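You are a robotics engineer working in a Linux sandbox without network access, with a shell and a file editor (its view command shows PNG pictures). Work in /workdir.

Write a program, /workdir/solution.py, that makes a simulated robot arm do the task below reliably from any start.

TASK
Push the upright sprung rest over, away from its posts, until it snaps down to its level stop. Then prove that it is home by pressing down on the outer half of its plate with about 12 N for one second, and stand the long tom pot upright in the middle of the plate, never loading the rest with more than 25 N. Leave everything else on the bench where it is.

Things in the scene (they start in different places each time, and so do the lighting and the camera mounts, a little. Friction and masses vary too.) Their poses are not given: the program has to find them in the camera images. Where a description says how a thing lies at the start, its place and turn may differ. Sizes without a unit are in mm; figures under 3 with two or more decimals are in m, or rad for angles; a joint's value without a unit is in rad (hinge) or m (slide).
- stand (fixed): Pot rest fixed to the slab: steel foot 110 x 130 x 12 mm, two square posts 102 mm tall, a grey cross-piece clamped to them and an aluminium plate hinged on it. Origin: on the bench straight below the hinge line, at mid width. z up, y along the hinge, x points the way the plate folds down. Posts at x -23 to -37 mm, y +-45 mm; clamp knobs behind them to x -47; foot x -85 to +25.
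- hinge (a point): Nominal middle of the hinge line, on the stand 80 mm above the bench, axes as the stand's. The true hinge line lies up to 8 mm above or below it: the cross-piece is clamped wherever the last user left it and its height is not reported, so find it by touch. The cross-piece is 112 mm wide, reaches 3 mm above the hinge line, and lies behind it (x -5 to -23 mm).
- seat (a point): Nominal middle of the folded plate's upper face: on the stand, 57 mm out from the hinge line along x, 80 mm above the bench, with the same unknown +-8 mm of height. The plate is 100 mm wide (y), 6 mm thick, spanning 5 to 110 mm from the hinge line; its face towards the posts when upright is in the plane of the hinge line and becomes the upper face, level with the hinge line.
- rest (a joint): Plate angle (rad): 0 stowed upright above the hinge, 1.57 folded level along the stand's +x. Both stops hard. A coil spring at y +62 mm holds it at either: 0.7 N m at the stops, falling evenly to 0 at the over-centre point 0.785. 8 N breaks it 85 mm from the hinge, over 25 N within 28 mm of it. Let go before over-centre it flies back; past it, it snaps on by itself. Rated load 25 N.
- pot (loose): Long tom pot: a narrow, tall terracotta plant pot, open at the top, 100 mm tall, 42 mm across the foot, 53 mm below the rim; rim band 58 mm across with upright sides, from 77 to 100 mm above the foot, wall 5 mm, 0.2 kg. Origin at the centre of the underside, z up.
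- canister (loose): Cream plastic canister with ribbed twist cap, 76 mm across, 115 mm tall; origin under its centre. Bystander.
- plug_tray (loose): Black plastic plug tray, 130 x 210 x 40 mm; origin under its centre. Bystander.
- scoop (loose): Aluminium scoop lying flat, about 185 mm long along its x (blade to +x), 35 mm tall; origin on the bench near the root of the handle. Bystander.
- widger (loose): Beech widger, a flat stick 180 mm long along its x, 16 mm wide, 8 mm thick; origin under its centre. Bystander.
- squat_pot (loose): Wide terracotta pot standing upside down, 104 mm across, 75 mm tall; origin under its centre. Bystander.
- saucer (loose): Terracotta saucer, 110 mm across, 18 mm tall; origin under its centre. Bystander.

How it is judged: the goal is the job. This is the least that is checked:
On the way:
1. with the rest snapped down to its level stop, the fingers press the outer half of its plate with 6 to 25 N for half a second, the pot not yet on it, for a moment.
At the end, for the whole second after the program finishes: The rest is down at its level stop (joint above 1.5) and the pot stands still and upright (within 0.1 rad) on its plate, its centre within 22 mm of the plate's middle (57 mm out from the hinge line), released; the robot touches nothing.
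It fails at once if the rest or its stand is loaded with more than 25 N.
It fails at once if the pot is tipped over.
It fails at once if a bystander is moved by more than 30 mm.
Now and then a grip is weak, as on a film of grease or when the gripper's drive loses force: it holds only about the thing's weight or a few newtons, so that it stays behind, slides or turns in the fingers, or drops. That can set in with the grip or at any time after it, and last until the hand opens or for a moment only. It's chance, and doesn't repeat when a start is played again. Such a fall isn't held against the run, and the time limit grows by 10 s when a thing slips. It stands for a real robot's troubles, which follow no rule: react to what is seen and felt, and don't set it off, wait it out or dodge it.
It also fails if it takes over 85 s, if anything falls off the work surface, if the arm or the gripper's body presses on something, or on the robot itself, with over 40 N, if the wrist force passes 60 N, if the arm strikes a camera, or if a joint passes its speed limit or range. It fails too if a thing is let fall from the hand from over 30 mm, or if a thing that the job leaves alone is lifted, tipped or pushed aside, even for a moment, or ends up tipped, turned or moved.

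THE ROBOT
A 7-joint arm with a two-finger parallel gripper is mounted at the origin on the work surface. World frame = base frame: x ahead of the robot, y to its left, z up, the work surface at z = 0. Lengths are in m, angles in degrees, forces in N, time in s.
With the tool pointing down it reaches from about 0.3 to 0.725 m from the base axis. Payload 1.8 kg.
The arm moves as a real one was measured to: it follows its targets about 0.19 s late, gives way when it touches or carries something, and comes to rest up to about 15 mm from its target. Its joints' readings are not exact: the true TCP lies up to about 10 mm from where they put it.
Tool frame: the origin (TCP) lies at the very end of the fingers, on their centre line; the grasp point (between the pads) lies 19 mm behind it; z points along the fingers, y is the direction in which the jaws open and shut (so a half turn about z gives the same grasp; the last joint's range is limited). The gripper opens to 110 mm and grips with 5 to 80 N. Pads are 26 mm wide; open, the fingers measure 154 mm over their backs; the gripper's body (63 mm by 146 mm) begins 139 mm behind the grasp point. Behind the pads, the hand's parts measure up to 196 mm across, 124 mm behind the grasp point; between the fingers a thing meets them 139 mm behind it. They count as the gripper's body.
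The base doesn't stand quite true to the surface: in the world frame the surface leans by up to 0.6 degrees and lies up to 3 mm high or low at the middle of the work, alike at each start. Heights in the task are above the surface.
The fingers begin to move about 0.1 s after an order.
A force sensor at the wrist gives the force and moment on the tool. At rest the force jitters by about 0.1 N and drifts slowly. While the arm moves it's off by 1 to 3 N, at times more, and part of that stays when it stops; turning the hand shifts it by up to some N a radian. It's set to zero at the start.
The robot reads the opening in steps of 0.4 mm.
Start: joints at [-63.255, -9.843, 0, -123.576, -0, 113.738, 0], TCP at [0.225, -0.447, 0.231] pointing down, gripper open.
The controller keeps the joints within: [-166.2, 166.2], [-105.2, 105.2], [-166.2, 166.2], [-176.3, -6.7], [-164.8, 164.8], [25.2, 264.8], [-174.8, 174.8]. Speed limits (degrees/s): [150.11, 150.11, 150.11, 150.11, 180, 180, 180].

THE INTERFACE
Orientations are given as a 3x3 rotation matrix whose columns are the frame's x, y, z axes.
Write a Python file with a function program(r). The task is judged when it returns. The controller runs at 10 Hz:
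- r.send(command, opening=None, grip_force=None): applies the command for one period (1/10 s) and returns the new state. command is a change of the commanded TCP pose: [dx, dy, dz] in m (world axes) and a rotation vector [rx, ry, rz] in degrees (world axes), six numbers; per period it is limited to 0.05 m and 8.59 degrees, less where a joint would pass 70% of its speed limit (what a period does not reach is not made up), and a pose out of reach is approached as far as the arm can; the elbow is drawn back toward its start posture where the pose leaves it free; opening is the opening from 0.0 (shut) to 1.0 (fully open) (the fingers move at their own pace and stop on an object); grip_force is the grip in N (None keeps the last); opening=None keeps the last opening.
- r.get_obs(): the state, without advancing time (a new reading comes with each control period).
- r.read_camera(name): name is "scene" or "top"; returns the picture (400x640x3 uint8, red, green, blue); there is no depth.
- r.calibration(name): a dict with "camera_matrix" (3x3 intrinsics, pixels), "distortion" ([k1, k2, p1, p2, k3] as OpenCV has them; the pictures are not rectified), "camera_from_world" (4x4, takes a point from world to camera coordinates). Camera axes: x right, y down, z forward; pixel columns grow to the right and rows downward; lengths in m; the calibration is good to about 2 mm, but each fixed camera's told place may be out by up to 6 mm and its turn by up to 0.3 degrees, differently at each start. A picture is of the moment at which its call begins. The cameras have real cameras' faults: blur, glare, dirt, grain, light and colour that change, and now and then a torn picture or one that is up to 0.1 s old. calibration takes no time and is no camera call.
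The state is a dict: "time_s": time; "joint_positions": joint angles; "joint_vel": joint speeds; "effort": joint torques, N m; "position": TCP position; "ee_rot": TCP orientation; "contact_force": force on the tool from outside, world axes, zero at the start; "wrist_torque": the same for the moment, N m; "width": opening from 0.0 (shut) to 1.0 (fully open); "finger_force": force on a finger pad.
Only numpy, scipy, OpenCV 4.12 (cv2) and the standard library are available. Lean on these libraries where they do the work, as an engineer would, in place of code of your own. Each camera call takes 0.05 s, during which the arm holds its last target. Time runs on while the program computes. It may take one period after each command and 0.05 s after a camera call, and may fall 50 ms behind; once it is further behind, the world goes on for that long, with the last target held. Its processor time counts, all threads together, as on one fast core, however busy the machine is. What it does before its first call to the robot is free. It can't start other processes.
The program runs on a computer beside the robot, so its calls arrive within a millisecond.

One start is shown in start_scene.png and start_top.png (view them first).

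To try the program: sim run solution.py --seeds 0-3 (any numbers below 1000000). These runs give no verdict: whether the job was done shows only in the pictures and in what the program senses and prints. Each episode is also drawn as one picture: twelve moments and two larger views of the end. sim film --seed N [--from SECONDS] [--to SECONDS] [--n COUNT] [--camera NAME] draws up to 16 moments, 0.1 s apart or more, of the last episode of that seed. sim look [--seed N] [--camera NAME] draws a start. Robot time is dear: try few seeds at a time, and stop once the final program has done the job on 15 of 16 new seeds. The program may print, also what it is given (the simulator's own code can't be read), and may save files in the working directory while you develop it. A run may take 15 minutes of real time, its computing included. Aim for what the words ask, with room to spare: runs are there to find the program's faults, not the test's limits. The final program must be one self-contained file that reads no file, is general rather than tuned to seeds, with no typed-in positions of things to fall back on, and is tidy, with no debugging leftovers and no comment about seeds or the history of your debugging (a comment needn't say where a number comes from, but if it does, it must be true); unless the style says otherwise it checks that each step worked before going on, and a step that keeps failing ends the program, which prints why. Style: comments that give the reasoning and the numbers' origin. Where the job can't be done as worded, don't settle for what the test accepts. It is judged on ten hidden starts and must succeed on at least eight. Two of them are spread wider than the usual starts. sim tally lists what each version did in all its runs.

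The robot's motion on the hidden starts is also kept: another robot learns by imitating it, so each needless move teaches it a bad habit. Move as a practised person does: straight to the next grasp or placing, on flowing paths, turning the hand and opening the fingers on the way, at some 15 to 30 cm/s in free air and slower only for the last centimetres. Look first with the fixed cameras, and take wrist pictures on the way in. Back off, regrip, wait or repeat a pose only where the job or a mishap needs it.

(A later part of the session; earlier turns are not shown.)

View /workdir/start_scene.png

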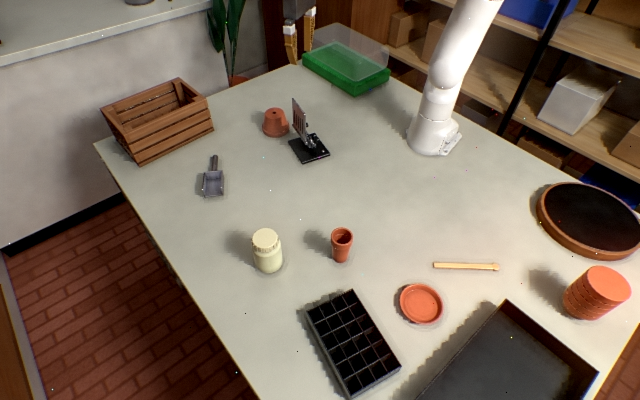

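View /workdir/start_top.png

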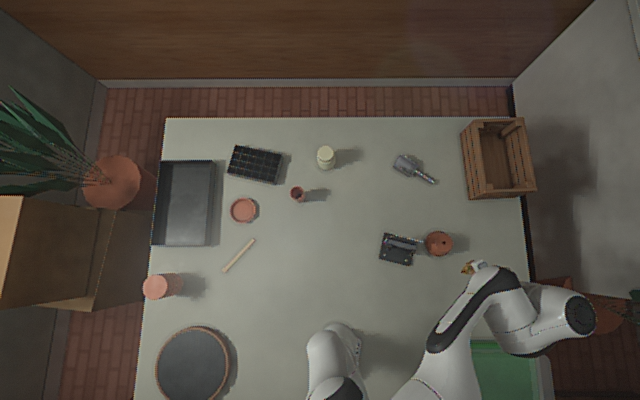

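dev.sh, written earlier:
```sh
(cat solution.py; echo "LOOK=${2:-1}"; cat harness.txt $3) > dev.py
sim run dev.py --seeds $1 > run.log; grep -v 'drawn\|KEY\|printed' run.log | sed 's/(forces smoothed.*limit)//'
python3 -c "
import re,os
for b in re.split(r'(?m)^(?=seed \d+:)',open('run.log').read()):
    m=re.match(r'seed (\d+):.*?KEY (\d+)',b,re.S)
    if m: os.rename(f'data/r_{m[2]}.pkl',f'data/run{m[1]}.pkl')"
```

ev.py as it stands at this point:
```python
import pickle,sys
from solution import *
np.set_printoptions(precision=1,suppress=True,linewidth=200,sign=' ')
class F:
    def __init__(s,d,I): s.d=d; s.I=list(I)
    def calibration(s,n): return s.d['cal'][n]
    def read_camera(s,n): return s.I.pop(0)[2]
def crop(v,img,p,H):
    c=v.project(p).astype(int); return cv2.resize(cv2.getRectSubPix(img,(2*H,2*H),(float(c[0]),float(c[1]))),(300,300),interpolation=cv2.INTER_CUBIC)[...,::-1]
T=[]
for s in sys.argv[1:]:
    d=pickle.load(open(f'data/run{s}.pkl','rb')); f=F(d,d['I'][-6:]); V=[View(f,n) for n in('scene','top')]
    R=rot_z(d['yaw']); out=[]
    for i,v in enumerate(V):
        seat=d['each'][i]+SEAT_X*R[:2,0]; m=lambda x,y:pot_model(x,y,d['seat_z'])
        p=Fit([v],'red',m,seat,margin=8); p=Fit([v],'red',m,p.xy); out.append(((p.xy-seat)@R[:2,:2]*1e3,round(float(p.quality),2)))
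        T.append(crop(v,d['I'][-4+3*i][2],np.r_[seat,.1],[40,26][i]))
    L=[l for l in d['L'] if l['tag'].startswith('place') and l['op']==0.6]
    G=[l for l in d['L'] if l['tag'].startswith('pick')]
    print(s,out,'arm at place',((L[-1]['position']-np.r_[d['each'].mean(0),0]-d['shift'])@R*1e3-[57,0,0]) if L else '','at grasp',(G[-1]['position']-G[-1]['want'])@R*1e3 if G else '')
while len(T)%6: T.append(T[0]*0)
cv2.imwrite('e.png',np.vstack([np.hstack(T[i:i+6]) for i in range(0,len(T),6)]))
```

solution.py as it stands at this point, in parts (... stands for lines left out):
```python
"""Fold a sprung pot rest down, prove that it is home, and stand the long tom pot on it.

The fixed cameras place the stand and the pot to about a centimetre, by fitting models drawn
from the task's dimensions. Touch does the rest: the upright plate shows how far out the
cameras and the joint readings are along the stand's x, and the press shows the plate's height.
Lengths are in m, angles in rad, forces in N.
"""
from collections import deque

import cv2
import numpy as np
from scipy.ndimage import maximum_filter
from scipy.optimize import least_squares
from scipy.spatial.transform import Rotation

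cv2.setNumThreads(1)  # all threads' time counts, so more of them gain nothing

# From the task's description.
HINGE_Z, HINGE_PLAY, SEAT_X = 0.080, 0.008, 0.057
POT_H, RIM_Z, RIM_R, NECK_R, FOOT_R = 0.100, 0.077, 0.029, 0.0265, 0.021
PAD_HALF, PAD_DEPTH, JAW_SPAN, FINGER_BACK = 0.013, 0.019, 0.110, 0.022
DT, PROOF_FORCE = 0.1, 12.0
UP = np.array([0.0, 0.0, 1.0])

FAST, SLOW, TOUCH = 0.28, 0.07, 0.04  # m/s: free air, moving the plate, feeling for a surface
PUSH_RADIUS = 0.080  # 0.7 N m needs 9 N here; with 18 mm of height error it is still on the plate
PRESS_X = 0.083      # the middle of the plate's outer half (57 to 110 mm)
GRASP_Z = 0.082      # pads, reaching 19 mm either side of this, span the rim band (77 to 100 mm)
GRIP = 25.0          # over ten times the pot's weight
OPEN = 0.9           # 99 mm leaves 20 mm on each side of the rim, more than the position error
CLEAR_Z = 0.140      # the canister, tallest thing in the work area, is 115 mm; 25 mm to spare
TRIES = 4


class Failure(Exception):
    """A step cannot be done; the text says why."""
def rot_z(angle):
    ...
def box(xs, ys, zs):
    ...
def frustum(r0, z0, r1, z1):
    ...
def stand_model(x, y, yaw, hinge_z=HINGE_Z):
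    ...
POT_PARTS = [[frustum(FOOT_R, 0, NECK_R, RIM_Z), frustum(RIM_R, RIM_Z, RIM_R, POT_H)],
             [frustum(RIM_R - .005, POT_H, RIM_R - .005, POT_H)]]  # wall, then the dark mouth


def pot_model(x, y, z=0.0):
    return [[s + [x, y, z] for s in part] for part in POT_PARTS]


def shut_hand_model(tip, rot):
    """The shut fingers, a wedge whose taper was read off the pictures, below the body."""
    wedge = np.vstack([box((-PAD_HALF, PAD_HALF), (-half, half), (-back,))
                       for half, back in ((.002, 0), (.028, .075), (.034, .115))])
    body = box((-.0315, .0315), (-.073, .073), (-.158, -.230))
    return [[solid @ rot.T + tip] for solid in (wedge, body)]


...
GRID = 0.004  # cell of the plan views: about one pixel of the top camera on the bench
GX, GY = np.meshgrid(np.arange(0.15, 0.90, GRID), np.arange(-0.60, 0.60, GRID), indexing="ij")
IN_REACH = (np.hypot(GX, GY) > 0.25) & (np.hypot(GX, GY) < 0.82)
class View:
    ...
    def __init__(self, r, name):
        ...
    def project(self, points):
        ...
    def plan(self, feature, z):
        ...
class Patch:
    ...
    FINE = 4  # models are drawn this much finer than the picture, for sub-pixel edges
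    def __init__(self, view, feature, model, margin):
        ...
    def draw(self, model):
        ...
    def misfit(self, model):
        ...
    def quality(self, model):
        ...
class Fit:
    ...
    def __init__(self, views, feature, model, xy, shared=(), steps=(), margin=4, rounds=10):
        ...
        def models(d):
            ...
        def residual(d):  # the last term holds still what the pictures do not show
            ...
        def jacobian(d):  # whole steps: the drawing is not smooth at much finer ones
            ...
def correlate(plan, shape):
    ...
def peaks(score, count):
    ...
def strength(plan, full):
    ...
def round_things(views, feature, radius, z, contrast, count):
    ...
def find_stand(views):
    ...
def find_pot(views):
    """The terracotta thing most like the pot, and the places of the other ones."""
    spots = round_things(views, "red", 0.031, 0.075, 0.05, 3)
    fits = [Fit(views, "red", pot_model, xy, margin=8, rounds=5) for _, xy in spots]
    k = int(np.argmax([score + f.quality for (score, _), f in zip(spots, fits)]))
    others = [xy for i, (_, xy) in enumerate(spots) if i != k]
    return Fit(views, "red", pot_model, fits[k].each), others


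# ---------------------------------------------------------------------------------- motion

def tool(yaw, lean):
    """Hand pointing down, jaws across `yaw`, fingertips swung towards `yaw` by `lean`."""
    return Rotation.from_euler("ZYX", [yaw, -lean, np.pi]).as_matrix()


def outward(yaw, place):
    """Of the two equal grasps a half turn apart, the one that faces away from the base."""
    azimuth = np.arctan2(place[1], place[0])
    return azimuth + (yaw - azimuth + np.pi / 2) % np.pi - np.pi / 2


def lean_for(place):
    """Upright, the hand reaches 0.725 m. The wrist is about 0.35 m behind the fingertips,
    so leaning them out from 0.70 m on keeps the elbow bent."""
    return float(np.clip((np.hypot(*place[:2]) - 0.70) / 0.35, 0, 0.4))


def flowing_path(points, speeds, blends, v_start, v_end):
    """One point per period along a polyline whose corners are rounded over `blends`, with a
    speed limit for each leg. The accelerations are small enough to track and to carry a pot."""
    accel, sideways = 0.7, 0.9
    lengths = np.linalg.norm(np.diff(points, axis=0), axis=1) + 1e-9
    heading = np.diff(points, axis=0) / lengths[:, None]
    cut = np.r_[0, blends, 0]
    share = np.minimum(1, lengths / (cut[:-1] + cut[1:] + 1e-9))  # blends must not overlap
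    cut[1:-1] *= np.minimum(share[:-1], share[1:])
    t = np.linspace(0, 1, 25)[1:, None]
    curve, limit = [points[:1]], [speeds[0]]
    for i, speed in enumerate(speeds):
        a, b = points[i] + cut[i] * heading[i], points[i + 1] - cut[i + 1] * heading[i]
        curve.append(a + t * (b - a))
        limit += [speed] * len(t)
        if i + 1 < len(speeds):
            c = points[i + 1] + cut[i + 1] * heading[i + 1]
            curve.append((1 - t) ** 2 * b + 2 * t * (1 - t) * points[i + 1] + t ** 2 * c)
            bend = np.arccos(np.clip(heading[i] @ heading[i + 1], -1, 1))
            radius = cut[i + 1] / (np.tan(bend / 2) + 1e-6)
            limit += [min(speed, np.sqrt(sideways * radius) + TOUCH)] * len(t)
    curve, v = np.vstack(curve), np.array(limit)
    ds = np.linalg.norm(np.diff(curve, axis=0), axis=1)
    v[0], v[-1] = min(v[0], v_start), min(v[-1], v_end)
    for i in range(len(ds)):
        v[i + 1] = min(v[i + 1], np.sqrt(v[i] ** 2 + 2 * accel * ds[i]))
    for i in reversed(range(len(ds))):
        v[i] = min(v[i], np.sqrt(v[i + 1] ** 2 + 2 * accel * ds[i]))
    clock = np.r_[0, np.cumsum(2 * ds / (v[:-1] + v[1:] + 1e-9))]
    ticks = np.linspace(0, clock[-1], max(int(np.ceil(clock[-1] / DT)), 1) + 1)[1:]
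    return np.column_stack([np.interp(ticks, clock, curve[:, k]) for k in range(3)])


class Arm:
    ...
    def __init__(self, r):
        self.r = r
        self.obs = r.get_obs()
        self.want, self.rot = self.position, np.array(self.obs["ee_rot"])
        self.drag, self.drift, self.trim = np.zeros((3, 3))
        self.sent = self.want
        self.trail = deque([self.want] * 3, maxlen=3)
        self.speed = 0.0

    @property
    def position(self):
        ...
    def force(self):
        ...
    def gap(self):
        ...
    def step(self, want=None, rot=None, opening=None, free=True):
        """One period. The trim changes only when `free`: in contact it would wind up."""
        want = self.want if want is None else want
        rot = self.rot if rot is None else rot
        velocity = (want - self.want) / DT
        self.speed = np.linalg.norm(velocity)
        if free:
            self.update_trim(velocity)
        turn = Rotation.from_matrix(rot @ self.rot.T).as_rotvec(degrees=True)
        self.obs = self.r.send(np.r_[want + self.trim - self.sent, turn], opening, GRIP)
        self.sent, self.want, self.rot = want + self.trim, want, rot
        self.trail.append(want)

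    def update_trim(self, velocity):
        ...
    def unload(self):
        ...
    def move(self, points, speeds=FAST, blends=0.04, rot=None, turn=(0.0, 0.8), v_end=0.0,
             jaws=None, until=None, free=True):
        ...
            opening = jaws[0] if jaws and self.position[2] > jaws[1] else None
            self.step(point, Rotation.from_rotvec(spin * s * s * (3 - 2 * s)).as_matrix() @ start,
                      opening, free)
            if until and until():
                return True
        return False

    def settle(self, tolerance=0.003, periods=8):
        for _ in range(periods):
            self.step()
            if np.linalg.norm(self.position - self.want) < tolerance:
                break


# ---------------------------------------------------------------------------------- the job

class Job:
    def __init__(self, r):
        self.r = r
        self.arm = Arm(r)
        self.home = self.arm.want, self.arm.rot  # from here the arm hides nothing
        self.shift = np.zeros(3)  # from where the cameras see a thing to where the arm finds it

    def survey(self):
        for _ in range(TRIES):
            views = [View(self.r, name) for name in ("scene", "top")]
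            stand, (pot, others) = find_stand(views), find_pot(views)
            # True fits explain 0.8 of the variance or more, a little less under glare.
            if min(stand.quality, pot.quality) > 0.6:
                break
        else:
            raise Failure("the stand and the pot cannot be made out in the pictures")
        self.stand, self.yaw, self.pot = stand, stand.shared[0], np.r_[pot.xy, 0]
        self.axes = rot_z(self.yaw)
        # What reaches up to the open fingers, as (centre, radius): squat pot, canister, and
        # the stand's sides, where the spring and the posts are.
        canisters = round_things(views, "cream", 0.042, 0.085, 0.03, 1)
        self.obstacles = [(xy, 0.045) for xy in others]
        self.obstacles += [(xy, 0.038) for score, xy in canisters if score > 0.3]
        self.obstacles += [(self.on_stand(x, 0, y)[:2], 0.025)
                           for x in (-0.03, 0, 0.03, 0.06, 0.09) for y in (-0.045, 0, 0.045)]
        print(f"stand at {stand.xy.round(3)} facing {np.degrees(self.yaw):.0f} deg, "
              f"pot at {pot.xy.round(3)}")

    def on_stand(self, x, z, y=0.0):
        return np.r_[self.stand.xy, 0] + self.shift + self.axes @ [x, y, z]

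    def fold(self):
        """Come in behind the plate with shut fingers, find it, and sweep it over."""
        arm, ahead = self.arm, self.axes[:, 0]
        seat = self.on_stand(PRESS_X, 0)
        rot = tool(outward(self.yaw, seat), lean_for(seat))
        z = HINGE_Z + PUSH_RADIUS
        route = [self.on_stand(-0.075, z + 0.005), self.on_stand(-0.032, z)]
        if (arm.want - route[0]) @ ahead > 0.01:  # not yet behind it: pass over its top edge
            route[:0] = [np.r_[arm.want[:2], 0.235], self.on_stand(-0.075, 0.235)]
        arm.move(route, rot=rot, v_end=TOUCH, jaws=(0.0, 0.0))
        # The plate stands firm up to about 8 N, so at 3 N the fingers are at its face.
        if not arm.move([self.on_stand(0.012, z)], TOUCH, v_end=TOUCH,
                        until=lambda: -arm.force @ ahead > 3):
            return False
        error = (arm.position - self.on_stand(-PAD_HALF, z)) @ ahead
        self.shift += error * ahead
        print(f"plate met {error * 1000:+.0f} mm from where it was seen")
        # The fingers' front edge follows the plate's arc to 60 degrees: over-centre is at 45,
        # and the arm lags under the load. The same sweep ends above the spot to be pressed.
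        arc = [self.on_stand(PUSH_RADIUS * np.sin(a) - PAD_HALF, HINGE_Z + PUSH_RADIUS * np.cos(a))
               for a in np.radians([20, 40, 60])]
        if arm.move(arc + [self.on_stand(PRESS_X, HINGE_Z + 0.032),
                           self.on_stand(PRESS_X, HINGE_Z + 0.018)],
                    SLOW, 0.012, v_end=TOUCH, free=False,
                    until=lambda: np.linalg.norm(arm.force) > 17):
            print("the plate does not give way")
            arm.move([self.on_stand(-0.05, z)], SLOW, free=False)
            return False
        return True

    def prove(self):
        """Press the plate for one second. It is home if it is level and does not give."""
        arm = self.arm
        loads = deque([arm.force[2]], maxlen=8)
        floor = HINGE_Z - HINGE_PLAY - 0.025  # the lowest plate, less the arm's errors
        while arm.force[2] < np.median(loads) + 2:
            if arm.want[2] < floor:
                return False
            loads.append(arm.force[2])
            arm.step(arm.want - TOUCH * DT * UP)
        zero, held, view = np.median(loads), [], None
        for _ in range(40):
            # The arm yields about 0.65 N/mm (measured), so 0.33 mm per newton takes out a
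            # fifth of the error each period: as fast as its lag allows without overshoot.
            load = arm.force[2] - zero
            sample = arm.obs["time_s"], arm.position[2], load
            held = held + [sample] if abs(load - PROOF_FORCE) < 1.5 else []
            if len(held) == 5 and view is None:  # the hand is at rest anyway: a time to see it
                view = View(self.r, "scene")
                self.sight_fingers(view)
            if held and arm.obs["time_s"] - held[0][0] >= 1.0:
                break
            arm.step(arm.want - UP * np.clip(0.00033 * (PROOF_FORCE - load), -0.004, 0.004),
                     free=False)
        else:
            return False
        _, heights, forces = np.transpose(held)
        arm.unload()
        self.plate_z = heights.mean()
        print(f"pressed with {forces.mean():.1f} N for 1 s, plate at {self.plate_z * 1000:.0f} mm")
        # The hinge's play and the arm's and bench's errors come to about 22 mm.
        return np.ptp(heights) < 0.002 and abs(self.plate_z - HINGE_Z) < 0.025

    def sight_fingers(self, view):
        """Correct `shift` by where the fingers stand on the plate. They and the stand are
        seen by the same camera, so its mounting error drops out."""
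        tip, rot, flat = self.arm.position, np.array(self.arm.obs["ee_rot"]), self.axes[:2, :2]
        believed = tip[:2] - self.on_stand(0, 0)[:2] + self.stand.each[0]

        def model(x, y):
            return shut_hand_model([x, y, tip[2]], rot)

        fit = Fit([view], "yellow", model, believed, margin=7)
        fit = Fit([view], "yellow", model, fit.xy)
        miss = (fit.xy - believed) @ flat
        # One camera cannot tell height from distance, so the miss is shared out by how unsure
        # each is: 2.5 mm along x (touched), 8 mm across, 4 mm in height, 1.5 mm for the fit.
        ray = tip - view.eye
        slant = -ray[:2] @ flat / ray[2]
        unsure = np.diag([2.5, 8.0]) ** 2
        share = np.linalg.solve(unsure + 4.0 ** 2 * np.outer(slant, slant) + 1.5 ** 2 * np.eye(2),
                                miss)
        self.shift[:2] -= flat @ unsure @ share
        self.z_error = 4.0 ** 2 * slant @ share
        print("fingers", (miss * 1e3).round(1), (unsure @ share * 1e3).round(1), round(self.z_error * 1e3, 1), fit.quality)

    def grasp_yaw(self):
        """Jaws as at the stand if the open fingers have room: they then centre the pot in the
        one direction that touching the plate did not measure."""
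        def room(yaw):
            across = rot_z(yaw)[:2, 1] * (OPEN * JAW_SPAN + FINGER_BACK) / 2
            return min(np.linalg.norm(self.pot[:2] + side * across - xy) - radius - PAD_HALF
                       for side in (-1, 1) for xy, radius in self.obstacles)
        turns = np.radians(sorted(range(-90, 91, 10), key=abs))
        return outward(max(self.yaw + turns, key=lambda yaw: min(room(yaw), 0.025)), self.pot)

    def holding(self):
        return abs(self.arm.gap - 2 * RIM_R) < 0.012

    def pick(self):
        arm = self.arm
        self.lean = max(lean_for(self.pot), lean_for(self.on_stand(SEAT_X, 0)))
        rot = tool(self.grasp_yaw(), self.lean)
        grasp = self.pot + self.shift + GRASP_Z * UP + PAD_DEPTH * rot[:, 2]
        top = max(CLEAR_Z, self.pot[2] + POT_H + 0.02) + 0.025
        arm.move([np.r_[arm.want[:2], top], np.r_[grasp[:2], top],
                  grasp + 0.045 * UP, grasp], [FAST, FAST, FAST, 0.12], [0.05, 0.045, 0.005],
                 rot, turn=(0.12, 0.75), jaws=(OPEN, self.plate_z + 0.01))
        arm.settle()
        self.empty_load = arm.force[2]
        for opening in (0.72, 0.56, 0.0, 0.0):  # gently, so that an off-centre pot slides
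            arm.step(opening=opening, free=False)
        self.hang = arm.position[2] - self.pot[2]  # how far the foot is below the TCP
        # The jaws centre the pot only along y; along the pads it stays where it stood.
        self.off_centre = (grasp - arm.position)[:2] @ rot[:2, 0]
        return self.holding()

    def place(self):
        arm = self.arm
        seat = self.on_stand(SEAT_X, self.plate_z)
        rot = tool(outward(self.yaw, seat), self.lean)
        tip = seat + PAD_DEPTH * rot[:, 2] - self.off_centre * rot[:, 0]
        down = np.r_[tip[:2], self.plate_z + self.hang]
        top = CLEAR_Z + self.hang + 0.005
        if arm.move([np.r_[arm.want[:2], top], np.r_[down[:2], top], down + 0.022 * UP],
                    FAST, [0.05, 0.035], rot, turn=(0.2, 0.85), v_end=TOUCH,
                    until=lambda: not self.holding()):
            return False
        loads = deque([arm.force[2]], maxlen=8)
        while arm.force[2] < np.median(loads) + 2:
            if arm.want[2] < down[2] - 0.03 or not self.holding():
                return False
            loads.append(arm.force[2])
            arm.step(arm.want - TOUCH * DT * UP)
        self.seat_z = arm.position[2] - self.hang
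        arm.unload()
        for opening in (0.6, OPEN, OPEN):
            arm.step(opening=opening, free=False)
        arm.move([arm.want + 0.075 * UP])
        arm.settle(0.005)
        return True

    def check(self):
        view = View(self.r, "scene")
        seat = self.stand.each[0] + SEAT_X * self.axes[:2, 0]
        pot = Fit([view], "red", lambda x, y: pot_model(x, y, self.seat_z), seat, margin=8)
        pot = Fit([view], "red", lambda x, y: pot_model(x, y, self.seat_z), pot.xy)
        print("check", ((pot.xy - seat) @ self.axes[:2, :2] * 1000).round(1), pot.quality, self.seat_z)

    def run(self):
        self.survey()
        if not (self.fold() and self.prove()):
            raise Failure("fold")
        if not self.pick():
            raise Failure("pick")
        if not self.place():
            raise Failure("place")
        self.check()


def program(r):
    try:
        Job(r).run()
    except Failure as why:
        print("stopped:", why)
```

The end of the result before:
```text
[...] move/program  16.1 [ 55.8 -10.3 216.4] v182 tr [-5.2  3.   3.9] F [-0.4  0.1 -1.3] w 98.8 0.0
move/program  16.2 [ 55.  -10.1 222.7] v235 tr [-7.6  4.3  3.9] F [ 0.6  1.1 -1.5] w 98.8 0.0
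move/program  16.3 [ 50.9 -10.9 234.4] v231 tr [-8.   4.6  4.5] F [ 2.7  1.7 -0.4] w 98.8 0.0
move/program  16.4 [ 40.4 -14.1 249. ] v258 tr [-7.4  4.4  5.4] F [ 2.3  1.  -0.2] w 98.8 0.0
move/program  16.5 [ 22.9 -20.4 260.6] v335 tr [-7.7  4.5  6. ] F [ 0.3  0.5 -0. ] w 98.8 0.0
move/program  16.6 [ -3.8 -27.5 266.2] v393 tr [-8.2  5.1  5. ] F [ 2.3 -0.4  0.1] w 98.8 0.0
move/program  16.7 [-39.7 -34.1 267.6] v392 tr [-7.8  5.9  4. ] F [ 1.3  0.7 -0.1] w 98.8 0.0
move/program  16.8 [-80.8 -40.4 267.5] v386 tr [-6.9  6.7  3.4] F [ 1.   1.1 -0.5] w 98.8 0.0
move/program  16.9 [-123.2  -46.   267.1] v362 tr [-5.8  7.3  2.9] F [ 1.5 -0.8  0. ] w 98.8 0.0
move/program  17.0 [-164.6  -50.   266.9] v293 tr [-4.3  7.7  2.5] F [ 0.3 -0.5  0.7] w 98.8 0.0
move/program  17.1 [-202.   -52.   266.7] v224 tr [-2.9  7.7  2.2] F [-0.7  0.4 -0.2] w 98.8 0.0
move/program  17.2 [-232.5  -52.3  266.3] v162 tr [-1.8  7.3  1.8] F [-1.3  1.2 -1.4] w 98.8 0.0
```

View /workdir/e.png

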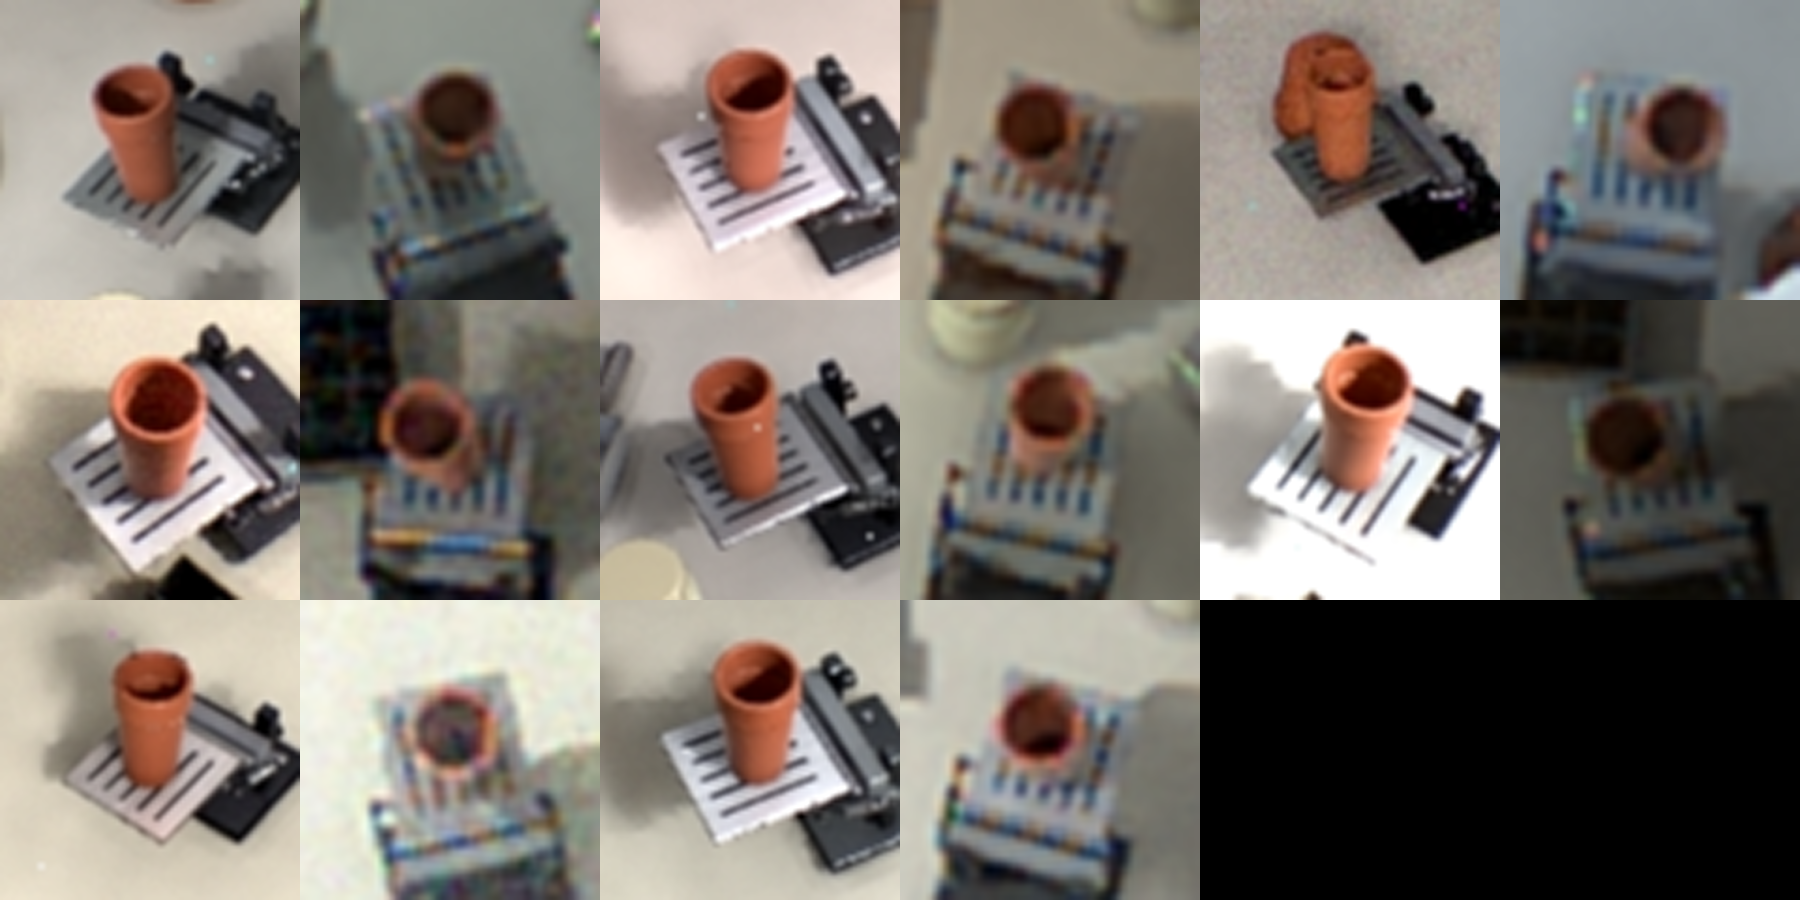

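```bash
cd /workdir; python3 - <<'E'
s=open('solution.py').read()
def rep(a,b):
    global s
    assert s.count(a)==1,a
    s=s.replace(a,b)
rep('''cameras and the joint readings are along the stand's x, and the press shows the plate's height.
''','''cameras and the joint readings are along the stand's x, and the press shows the plate's height.
A picture of the fingers on the plate, taken during the press, gives the error across the stand.
If the pot slips it is looked for and picked up again, standing or lying.
''')
rep('''DT, PROOF_FORCE = 0.1, 12.0
''','''DT, PROOF_FORCE = 0.1, 12.0
LYING_SLOPE = np.arctan((RIM_R - FOOT_R) / RIM_Z)  # a fallen pot rests on its foot and rim band
''')
rep('''GRIP = 25.0          # over ten times the pot's weight
''','''GRIP = 25.0          # over ten times the pot's weight; doubled if the pot is felt to move
''')
rep('''TRIES = 4
''','''ASIDE_Z = 0.235      # clears the upright plate (198 mm at most) and the pot on the plate
OFF_CENTRE = 0.017   # 22 mm is allowed; the cameras judge it to about 5 mm
TRIES = 4
''')
rep('''def shut_hand_model(''','''def lying_pose(x, y, z, heading):
    """Foot centre and axes of a pot on its side, middle over (x, y), mouth towards `heading`."""
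    axes = Rotation.from_euler("ZY", [heading, np.pi / 2 - LYING_SLOPE]).as_matrix()
    return np.r_[[x, y] - POT_H / 2 * axes[:2, 2], z + FOOT_R], axes


def lying_pot_model(x, y, z, heading):
    foot, axes = lying_pose(x, y, z, heading)
    return [[s @ axes.T + foot for s in part] for part in POT_PARTS]


def shut_hand_model(''')
rep('''    return Fit(views, "red", pot_model, fits[k].each), others
''','''    return Fit(views, "red", pot_model, fits[k].each), others


def fit_standing(views, xy, z):
    """An upright pot at height z near xy: first with a wide view, then closely."""
    def model(x, y):
        return pot_model(x, y, z)
    return Fit(views, "red", model, Fit(views, "red", model, xy, margin=8).each)


def fit_lying(views, xy, z):
    def model(x, y, heading):
        return lying_pot_model(x, y, z, heading)
    fits = [Fit(views, "red", model, xy, [a], [0.08], margin=10, rounds=6)
            for a in np.arange(6) * np.pi / 3]
    best = max(fits, key=lambda f: f.quality)
    return Fit(views, "red", model, best.each, best.shared, [0.05])
''')
rep('''def flowing_path(''','''def awkwardness(tip, rot):
    """How far the wrist (0.35 m behind the TCP) is outside the easy band of distances from
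    the shoulder (0.33 m up), which is about what the upright hand's stated reach spans."""
    distance = np.linalg.norm(tip - 0.35 * rot[:, 2] - 0.33 * UP)
    return max(0.0, distance - 0.70, 0.42 - distance)


def flowing_path(''')
rep('''        self.speed = 0.0

    @property
    def position''','''        self.speed, self.grip = 0.0, GRIP
        self.loads = deque([0.0], maxlen=10)  # the last second's upward forces

    @property
    def position''')
rep("opening, GRIP)","opening, self.grip)")
rep('''        self.trail.append(want)
''','''        self.trail.append(want)
        self.loads.append(self.force[2])
''')
rep('''    def settle(self''','''    def feel_down(self, floor):
        """Sink until something bears the hand. Returns the sensor's reading from before the
        touch, or None if nothing is met above `floor`. The sensor is off by 1 to 3 N in
        motion, so it is the rise that counts, and it has to last a second period."""
        while self.want[2] > floor:
            zero = np.median(self.loads)
            if self.force[2] > zero + 2.5:
                self.step(free=False)
                if self.force[2] > zero + 2:
                    return zero
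            self.step(self.want - TOUCH * DT * UP)
        return None

    def settle(self''')
s=s[:s.index("class Job:")]+'''class Job:
    def __init__(self, r):
        self.r = r
        self.arm = Arm(r)
        self.home = self.arm.want[:2], self.arm.rot  # from here the arm hides nothing
        self.shift = np.zeros(3)  # from where the cameras see a thing to where the arm finds it
        self.height_error = 0.0   # how much higher the scene camera sees the plate than it is felt

    def look(self):
        return [View(self.r, name) for name in ("scene", "top")]

    def stand_aside(self):
        arm, (xy, rot) = self.arm, self.home
        arm.move([np.r_[arm.want[:2], max(arm.want[2], ASIDE_Z)], np.r_[xy, ASIDE_Z]],
                 blends=0.03, rot=rot, turn=(0.2, 1.0))

    def on_stand(self, x, z, y=0.0):
        """A point of the stand's frame, as the arm is to reach it."""
        return np.r_[self.stand.xy, 0] + self.shift + self.axes @ [x, y, z]

    def survey(self):
        for _ in range(TRIES):
            views = self.look()
            stand, (pot, others) = find_stand(views), find_pot(views)
            # True fits explain 0.8 of the variance or more, a little less under glare.
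            if min(stand.quality, pot.quality) > 0.6:
                break
        else:
            raise Failure("the stand and the pot cannot be made out in the pictures")
        self.stand, self.yaw, self.others = stand, stand.shared[0], others
        self.axes = rot_z(self.yaw)
        self.note_pot(pot, 0.0)
        # What reaches up to the open fingers, as (centre, radius): the other terracotta, the
        # canister, and the rest with its posts and spring.
        canisters = round_things(views, "cream", 0.042, 0.085, 0.03, 1)
        self.obstacles = [(xy, 0.045) for xy in others]
        self.obstacles += [(xy, 0.038) for score, xy in canisters if score > 0.3]
        self.outline = [(stand.xy + self.axes[:2, :2] @ [x, y], 0.025)
                        for x in (-0.03, 0, 0.03, 0.06, 0.09) for y in (-0.045, 0, 0.045)]
        print(f"stand at {stand.xy.round(3)} facing {np.degrees(self.yaw):.0f} deg, "
              f"pot at {pot.xy.round(3)}")

    def note_pot(self, fit, z):
        """Remember where the pot is, and for one lying on its side which way its mouth points."""
        self.pot, self.pot_in_scene = np.r_[fit.xy, z], fit.each[0]
        self.heading = fit.shared[0] if len(fit.shared) else None

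    # ---- the rest

    def overloaded(self):
        return np.linalg.norm(self.arm.force) > 17  # folding takes 11 N at most; 25 N is rated

    def fold(self):
        """Come in behind the plate with shut fingers, find it, and sweep it past over-centre.
        False if no upright plate is met."""
        arm, ahead = self.arm, self.axes[:, 0]
        spot = self.on_stand(PRESS_X, 0)
        z = HINGE_Z + PUSH_RADIUS
        route = [self.on_stand(-0.075, z + 0.005), self.on_stand(-0.036, z)]
        if (arm.want - route[0]) @ ahead > 0.01:  # not yet behind it: pass over its top edge
            route.insert(0, self.on_stand(-0.075, ASIDE_Z))
        arm.move(route, rot=tool(outward(self.yaw, spot), lean_for(spot)), v_end=TOUCH,
                 jaws=(0.0, 0.0))
        # The plate stands firm up to about 7 N, so at 3 N the fingers are stopped at its face.
        if not arm.move([self.on_stand(0.020, z)], TOUCH, v_end=TOUCH,
                        until=lambda: -arm.force @ ahead > 3):
            return False
        error = (arm.position - self.on_stand(-PAD_HALF, z)) @ ahead
        self.shift += error * ahead
        print(f"plate met {error * 1000:+.0f} mm from where it was seen")
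        # The fingers' front edge follows the plate's arc to 60 degrees: over-centre is at 45,
        # and the arm lags under the load.
        arc = [self.on_stand(PUSH_RADIUS * np.sin(a) - PAD_HALF, HINGE_Z + PUSH_RADIUS * np.cos(a))
               for a in np.radians([20, 40, 60])]
        if arm.move(arc, SLOW, 0.012, v_end=SLOW, free=False, until=self.overloaded):
            arm.unload()
            arm.move([arm.want - 0.02 * ahead], SLOW)
            raise Failure("the plate does not give way within its rated load")
        return True

    def prove(self):
        """Press the plate for one second. It is home if it is level and does not give."""
        arm = self.arm
        # The hinge's play and the arm's and the bench's errors come to about 22 mm.
        unsure = HINGE_PLAY + 0.014
        arm.move([self.on_stand(PRESS_X, HINGE_Z + unsure + 0.010),
                  self.on_stand(PRESS_X, HINGE_Z + unsure)],
                 SLOW, 0.012, v_end=TOUCH, free=False, until=self.overloaded)
        zero = arm.feel_down(HINGE_Z - unsure - 0.010)
        if zero is None:
            return False
        held, sighted = [], False
        for _ in range(50):
            load = arm.force[2] - zero
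            sample = arm.obs["time_s"], arm.position[2], load
            held = held + [sample] if abs(load - PROOF_FORCE) < 1.5 else []
            if held and held[-1][0] - held[0][0] >= 1.0:
                break
            if len(held) == 5 and not sighted:  # the hand is at rest anyway
                self.sight_fingers()
                sighted = True
            # The arm yields about 0.65 N/mm (measured), so 0.33 mm per newton takes out a
            # fifth of the error each period: as fast as its lag allows with little overshoot.
            arm.step(arm.want - UP * np.clip(0.00033 * (PROOF_FORCE - load), -0.004, 0.004),
                     free=False)
        else:
            arm.unload()
            return False
        arm.unload()
        _, heights, forces = np.transpose(held)
        self.plate_z = heights.mean()
        print(f"pressed with {forces.mean():.1f} N for 1 s, plate at {self.plate_z * 1000:.0f} mm")
        return np.ptp(heights) < 0.002 and abs(self.plate_z - HINGE_Z) < unsure

    def sight_fingers(self):
        """Correct `shift` by where the fingers stand on the plate. They and the stand are
        seen by the same camera, so its mounting error drops out."""
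        view = View(self.r, "scene")
        tip, rot, flat = self.arm.position, np.array(self.arm.obs["ee_rot"]), self.axes[:2, :2]
        believed = tip[:2] - self.on_stand(0, 0)[:2] + self.stand.each[0]

        def model(x, y):
            return shut_hand_model([x, y, tip[2]], rot)

        fit = Fit([view], "yellow", model, Fit([view], "yellow", model, believed, margin=7).xy)
        miss = (fit.xy - believed) @ flat
        if fit.quality < 0.4 or np.linalg.norm(miss) > 0.03:  # more than the stated errors allow
            print("fingers not made out; going by the fixed cameras alone")
            return
        # One camera cannot tell height from distance, so the miss is shared out by how unsure
        # each is: 2.5 mm along x (touched), 8 mm across, 4 mm in height, 1.5 mm for the fit.
        ray = tip - view.eye
        slant = -ray[:2] @ flat / ray[2]
        level, height, noise = np.diag([2.5, 8.0]) ** 2, 4.0 ** 2, np.eye(2) * 1.5 ** 2
        share = np.linalg.solve(level + height * np.outer(slant, slant) + noise, miss)
        self.shift[:2] -= flat @ level @ share
        self.height_error = height * slant @ share
        print(f"fingers seen {(level @ share)[1] * 1000:+.0f} mm across from where they were sent")

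    # ---- the pot

    def room(self, points):
        """The least distance from fingers at these places to anything tall."""
        things = self.obstacles + (self.outline if self.pot[2] == 0 else [])
        return min(np.linalg.norm(p[:2] - xy) - radius - PAD_HALF
                   for p in points for xy, radius in things)

    def plan_standing(self):
        """Returns the pot's foot, the TCP and hand orientation to take it, and the orientation
        to set it down. The jaws are turned as at the stand if the open fingers have room."""
        seat = self.on_stand(SEAT_X, 0)
        lean = max(lean_for(self.pot), lean_for(seat))

        def room_at(yaw):
            across = rot_z(yaw)[:, 1] * (OPEN * JAW_SPAN + FINGER_BACK) / 2
            return min(self.room([self.pot + across, self.pot - across]), 0.025)

        yaws = self.yaw + np.radians(sorted(range(-90, 91, 10), key=abs))
        take = tool(outward(max(yaws, key=room_at), self.pot), lean)
        foot = self.pot + self.shift
        return (foot, foot + GRASP_Z * UP + PAD_DEPTH * take[:, 2], take,
                tool(outward(self.yaw, seat), lean))

    def plan_lying(self):
        """As plan_standing, for a fallen pot. The hand leans over its mouth to take it, and
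        rights it by leaning over the other way; the split that suits the arm best is chosen."""
        foot, axes = lying_pose(*(self.pot + self.shift), self.heading)
        band = foot + GRASP_Z * axes[:, 2]
        yaw = outward(self.heading, self.pot)
        side = np.sign(np.cos(yaw - self.heading))
        seat = self.on_stand(SEAT_X, self.plate_z + GRASP_Z)
        azimuth = np.arctan2(seat[1], seat[0])
        plans = []
        for lean in np.radians(range(15, 61, 5)):
            take = tool(yaw, -side * lean)
            tip = band + 0.012 * take[:, 2]  # a shallow hold keeps the tips 10 mm off the bench
            # The lower the hand leans, the further back it is beneath the tall things' tops.
            crowding = max(0.0, 0.05 - self.room([band - 0.09 / np.cos(lean) * take[:, 2]]))
            for turn in np.radians(range(-90, 91, 15)):
                put = tool(azimuth + turn, side * (np.pi / 2 - LYING_SLOPE - lean))
                cost = (awkwardness(tip, take) + awkwardness(seat, put) + crowding
                        + 0.03 * abs(lean - np.pi / 4)
                        + 0.02 * Rotation.from_matrix(put @ take.T).magnitude())
                plans.append((cost, (foot, tip, take, put)))
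        return min(plans, key=lambda plan: plan[0])[1]

    def pick(self):
        """Take the pot by its rim band. False if the grip is not a firm one on the band."""
        arm = self.arm
        foot, self.grasp, rot, self.put_rot = (self.plan_standing() if self.heading is None
                                               else self.plan_lying())
        top = max(CLEAR_Z, self.pot[2] + POT_H + 0.02) + 0.025
        route = [np.r_[self.grasp[:2], top], self.grasp + 0.045 * UP, self.grasp]
        speeds, blends = [FAST, FAST, 0.12], [0.045, 0.005]
        if arm.want[2] < top - 0.02:  # rise clear first
            route, speeds, blends = [np.r_[arm.want[:2], top]] + route, [FAST] + speeds, [0.05] + blends
        arm.grip = GRIP
        # Moving freely the sensor shows under 5 N; more means that a finger has landed on something.
        if arm.move(route, speeds, blends, rot, turn=(0.12, 0.7), jaws=(OPEN, self.plate_z + 0.01),
                    until=lambda: arm.speed < 0.15 and arm.position[2] < top - 0.03 and min(
                        list(arm.loads)[-2:]) > 6 and arm.want[2] < arm.position[2]):
            arm.unload()
            return False
        arm.settle()
        for opening in (0.72, 0.56, 0.0, 0.0):  # gently, so that an off-centre pot slides
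            arm.step(opening=opening, free=False)
        # The jaws centre the pot along the tool's y only; otherwise it stays where it was.
        self.foot = (foot - arm.position) @ rot * [1, 0, 1]
        self.first_gap = arm.gap
        # The soft pads read about 4 mm under the band's 58.
        return abs(arm.gap - (2 * RIM_R - 0.004)) < 0.007 and not self.weak()

    def weak(self):
        return self.arm.obs["finger_force"] < GRIP / 2

    def lost(self):
        """Is the pot gone? If it only stirs in the fingers, squeeze harder."""
        if self.weak() or abs(self.arm.gap - self.first_gap) > 0.001:
            self.arm.grip = 2 * GRIP
        return self.arm.gap < FOOT_R  # half the pot's narrowest width

    def place(self):
        """Carry the pot to the plate and stand it there. False if it does not get there."""
        arm = self.arm
        down = self.on_stand(SEAT_X, self.plate_z) - self.put_rot @ self.foot
        top = down[2] - self.plate_z + CLEAR_Z + 0.005

        def failing_early():  # still over its old place, which is the safest one for a weak grip
            return self.weak() and np.linalg.norm((arm.want - self.grasp)[:2]) < 0.015

        def trouble():  # the pot may have slid and so touch the plate sooner than expected
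            return self.lost() or failing_early() or arm.force[2] > 5

        rise = np.r_[arm.want[:2], max(top, arm.want[2] + 0.03)]
        arm.move([rise, np.r_[down[:2], top], down + 0.028 * UP, down + 0.018 * UP],
                 [FAST, FAST, 0.12, SLOW], [0.05, 0.035, 0.002], self.put_rot,
                 turn=(0.2, 0.8), v_end=TOUCH, until=trouble)
        if self.lost():
            return False
        over_plate = np.linalg.norm((arm.want - down)[:2]) < 0.015
        if not over_plate:
            down = self.grasp
            arm.move([np.r_[down[:2], arm.want[2]], down + 0.015 * UP], 0.12, v_end=TOUCH,
                     until=lambda: self.lost() or arm.force[2] > 5)
        if arm.feel_down(down[2] - 0.03) is None and not self.lost():
            raise Failure("nothing bears the pot where it was to be set down")
        arm.unload()
        return over_plate and not self.lost()

    def let_go(self):
        """Open and rise until the fingertips are clear of the pot's rim."""
        arm = self.arm
        for opening in (0.6, OPEN, OPEN):
            arm.step(opening=opening, free=False)
        arm.move([np.r_[arm.want[:2], max(arm.want[2] + 0.075, CLEAR_Z + 0.025)]])
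        arm.settle(0.008)

    def seated(self, views):
        """Does the pot stand in the middle of the plate? Each camera is asked against its own
        sighting of the stand. The raised fingers may hide a little of it, hence the low bar."""
        seats = self.stand.each[:len(views)] + SEAT_X * self.axes[:2, 0]
        fit = fit_standing(views, seats, self.plate_z + self.height_error)
        off = np.linalg.norm((fit.each - seats).mean(0))
        if fit.quality < 0.6 or off > OFF_CENTRE:
            return False
        print(f"done: the pot stands {off * 1000:.0f} mm from the middle of the plate")
        return True

    def stayed_behind(self, view):
        """Does the pot still stand where it was to be taken from? Then note its new place."""
        if self.heading is not None:
            return False
        fit = fit_standing([view], self.pot_in_scene, self.pot[2])
        moved = fit.xy - self.pot_in_scene
        if fit.quality < 0.75 or np.linalg.norm(moved) > 0.025:
            return False
        self.pot[:2] += moved
        self.pot_in_scene = fit.xy
        return True

    def search(self):
        """Find a fallen pot, standing or lying, on the bench or the plate, once it is at rest."""
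        seat, last = self.stand.xy + SEAT_X * self.axes[:2, 0], None
        for _ in range(3 * TRIES):
            views = self.look()
            fits = [(fit(views, seat, self.plate_z), self.plate_z)
                    for fit in (fit_standing, fit_lying)]
            for fit, z in ((fit_standing, 0.075), (fit_lying, RIM_R)):
                spots = [xy for _, xy in round_things(views, "red", 0.031, z, 0.05, 4)
                         if all(np.linalg.norm(xy - other) > 0.05 for other in self.others)]
                fits += [(fit(views, xy, 0.0), 0.0) for xy in spots[:1]]
            # A pot taken to be at the wrong height is put in different places by the two cameras.
            usual = self.stand.each[0] - self.stand.each[1]
            best, z = max(fits, key=lambda f: f[0].quality
                          - 10 * np.linalg.norm(f[0].each[0] - f[0].each[1] - usual))
            if best.quality > 0.65 and last is not None and np.linalg.norm(best.xy - last) < 0.004:
                self.note_pot(best, z)
                print(f"pot found {'standing' if self.heading is None else 'lying'} at "
                      f"{self.pot.round(3)}")
                if np.hypot(*best.xy) > 0.78:
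                    raise Failure("the pot has rolled out of reach")
                return
            last = best.xy
        raise Failure("the fallen pot cannot be found at rest")

    def run(self):
        self.survey()
        met = False
        for _ in range(TRIES):
            met = self.fold() or met  # a plate folded by an earlier try is not met again
            if met and self.prove():
                break
            print("the rest is not proved home; starting over")
            self.stand_aside()
            if not met:
                self.survey()
        else:
            raise Failure("the rest could not be folded down and proved home")
        for _ in range(TRIES):
            placed = self.pick() and self.place()
            self.let_go()
            view = View(self.r, "scene")
            if placed and self.seated([view]):
                return
            if not placed and self.stayed_behind(view):
                print("the grip did not hold; taking the pot again")
                continue
            print("the pot is not seen where it should be; looking for it")
            self.stand_aside()
            if self.seated(self.look()):
                return
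            self.search()
        raise Failure("the pot could not be stood on the plate")


def program(r):
    try:
        Job(r).run()
    except Failure as why:
        print("stopped:", why)
'''
rep('''        # Moving freely the sensor shows under 5 N; more means that a finger has landed on something.
        if arm.move(route, speeds, blends, rot, turn=(0.12, 0.7), jaws=(OPEN, self.plate_z + 0.01),
                    until=lambda: arm.speed < 0.15 and arm.position[2] < top - 0.03 and min(
                        list(arm.loads)[-2:]) > 6 and arm.want[2] < arm.position[2]):
''','''
        def landed():  # on the way down; in free air the sensor shows under 5 N
            return arm.force[2] > 7 and np.linalg.norm((arm.want - self.grasp)[:2]) < 0.005

        if arm.move(route, speeds, blends, rot, turn=(0.12, 0.7),
                    jaws=(OPEN, self.plate_z + 0.01), until=landed):
''')
rep('''            route, speeds, blends = [np.r_[arm.want[:2], top]] + route, [FAST] + speeds, [0.05] + blends
''','''            route.insert(0, np.r_[arm.want[:2], top])
            speeds, blends = [FAST] + speeds, [0.05] + blends
''')
open('solution.py','w').write(s)
E
sed -i "s/seat_z=getattr(j,'seat_z',.08)/seat_z=getattr(j,'plate_z',.08)+j.height_error/" harness.txt
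sed -i "s/l\['tag'\].startswith('place') and/l['tag'].startswith('let_go') and/" ev.py
cat > drop.txt <<'E'

_send=Rec.send
def send(s,c,o=None,g=None):
    # fault injection: let the pot slide out once, some periods into the carry
    if s.L and s.L[-1]['tag']=='move/place': s.n=getattr(s,'n',0)+1
    n=getattr(s,'n',0); at=AT
    if at<=n<at+2: o=.56
    if n==at+2: o=0.; s.n+=1
    return _send(s,c,o,g)
Rec.send=send
E
bash dev.sh 11,17,22,23; python3 ev.py 11 17 22 23; cp e.png e0.png
(cat drop.txt; echo AT=2) > inj.txt; bash dev.sh 12 0 inj.txt;  (cat drop.txt; echo AT=13) > inj.txt; bash dev.sh 13,14 0 inj.txt; ls -t pics | head -3
```

```text
seed 11: ran (19.71 s, 0.71 s of it while the program computed)
  peaks : {'wrist_N': 13.08, 'joint_speed': 0.38}
    stand at [0.595 0.144] facing -18 deg, pot at [ 0.472 -0.003]
    plate met +10 mm from where it was seen
    fingers seen -2 mm across from where they were sent
    pressed with 11.8 N for 1 s, plate at 81 mm
    done: the pot stands 5 mm from the middle of the plate
    T 15.8583
seed 17: ran (19.62 s, 0.72 s of it while the program computed)
  peaks : {'wrist_N': 13.62, 'joint_speed': 0.41}
    stand at [ 0.645 -0.001] facing -4 deg, pot at [ 0.526 -0.154]
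    plate met +2 mm from where it was seen
    fingers seen +6 mm across from where they were sent
    pressed with 12.1 N for 1 s, plate at 72 mm
    done: the pot stands 11 mm from the middle of the plate
    T 15.875
seed 22: ran (17.75 s, 0.55 s of it while the program computed)
  peaks : {'wrist_N': 13.98, 'joint_speed': 0.41}
    stand at [ 0.618 -0.108] facing 7 deg, pot at [0.538 0.005]
    plate met +2 mm from where it was seen
    fingers seen +10 mm across from where they were sent
    pressed with 12.1 N for 1 s, plate at 80 mm
    done: the pot stands 6 mm from the middle of the plate
    T 14.3
seed 23: ran (20.85 s, 0.95 s of it while the program computed)
  peaks : {'wrist_N': 13.51, 'joint_speed': 0.44}
    stand at [0.645 0.166] facing -15 deg, pot at [ 0.515 -0.065]
    plate met +7 mm from where it was seen
    fingers seen -2 mm across from where they were sent
    pressed with 12.0 N for 1 s, plate at 79 mm
    done: the pot stands 5 mm from the middle of the plate
    T 16.9
4 run
11 [(array([-2.4,  4. ]), 0.91), (array([ 0.6,  7.2]), 0.79)] arm at place [  3.6  -0.1 142.8] at grasp [ 1.1  0.2 -1.4]
17 [(array([  1.5,  11.3]), 0.89), (array([-1.7,  9.9]), 0.93)] arm at place [   3.8    0.1  130.7] at grasp [ 1.3  0.2 -0.7]
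22 [(array([ 4.2,  4.5]), 0.91), (array([ 4.7,  2.5]), 0.93)] arm at place [   5.6    0.3  143.8] at grasp [ 0.5 -1.5 -1.1]
23 [(array([ 1.8,  4.9]), 0.91), (array([ 0.4,  5.1]), 0.93)] arm at place [   7.     0.4  140.3] at grasp [ 0.9  0.2 -1.3]
seed 12: ran (16.45 s, 0.35 s of it while the program computed)
  peaks : {'wrist_N': 13.09, 'joint_speed': 0.33}
    stand at [ 0.602 -0.133] facing -13 deg, pot at [0.454 0.137]
    plate met +1 mm from where it was seen
    fingers seen +10 mm across from where they were sent
    pressed with 12.1 N for 1 s, plate at 85 mm
    done: the pot stands 5 mm from the middle of the plate
    T 15.0
1 run
seed 13: ran (16.4 s, 0.3 s of it while the program computed)
  peaks : {'wrist_N': 13.76, 'joint_speed': 0.19}
    stand at [ 0.472 -0.185] facing -9 deg, pot at [0.589 0.193]
    plate met -2 mm from where it was seen
    fingers seen +10 mm across from where they were sent
    pressed with 12.0 N for 1 s, plate at 87 mm
    done: the pot stands 6 mm from the middle of the plate
    T 14.95
seed 14: ran (15.19 s, 0.89 s of it while the program computed)
  peaks : {'wrist_N': 13.29, 'joint_speed': 0.24}
    stand at [ 0.448 -0.066] facing 15 deg, pot at [0.6   0.069]
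    plate met -4 mm from where it was seen
    fingers seen +11 mm across from where they were sent
    pressed with 11.9 N for 1 s, plate at 80 mm
    done: the pot stands 2 mm from the middle of the plate
    T 13.7417
2 run
film_68_14.png
film_68_13.png
film_66_12.png
```

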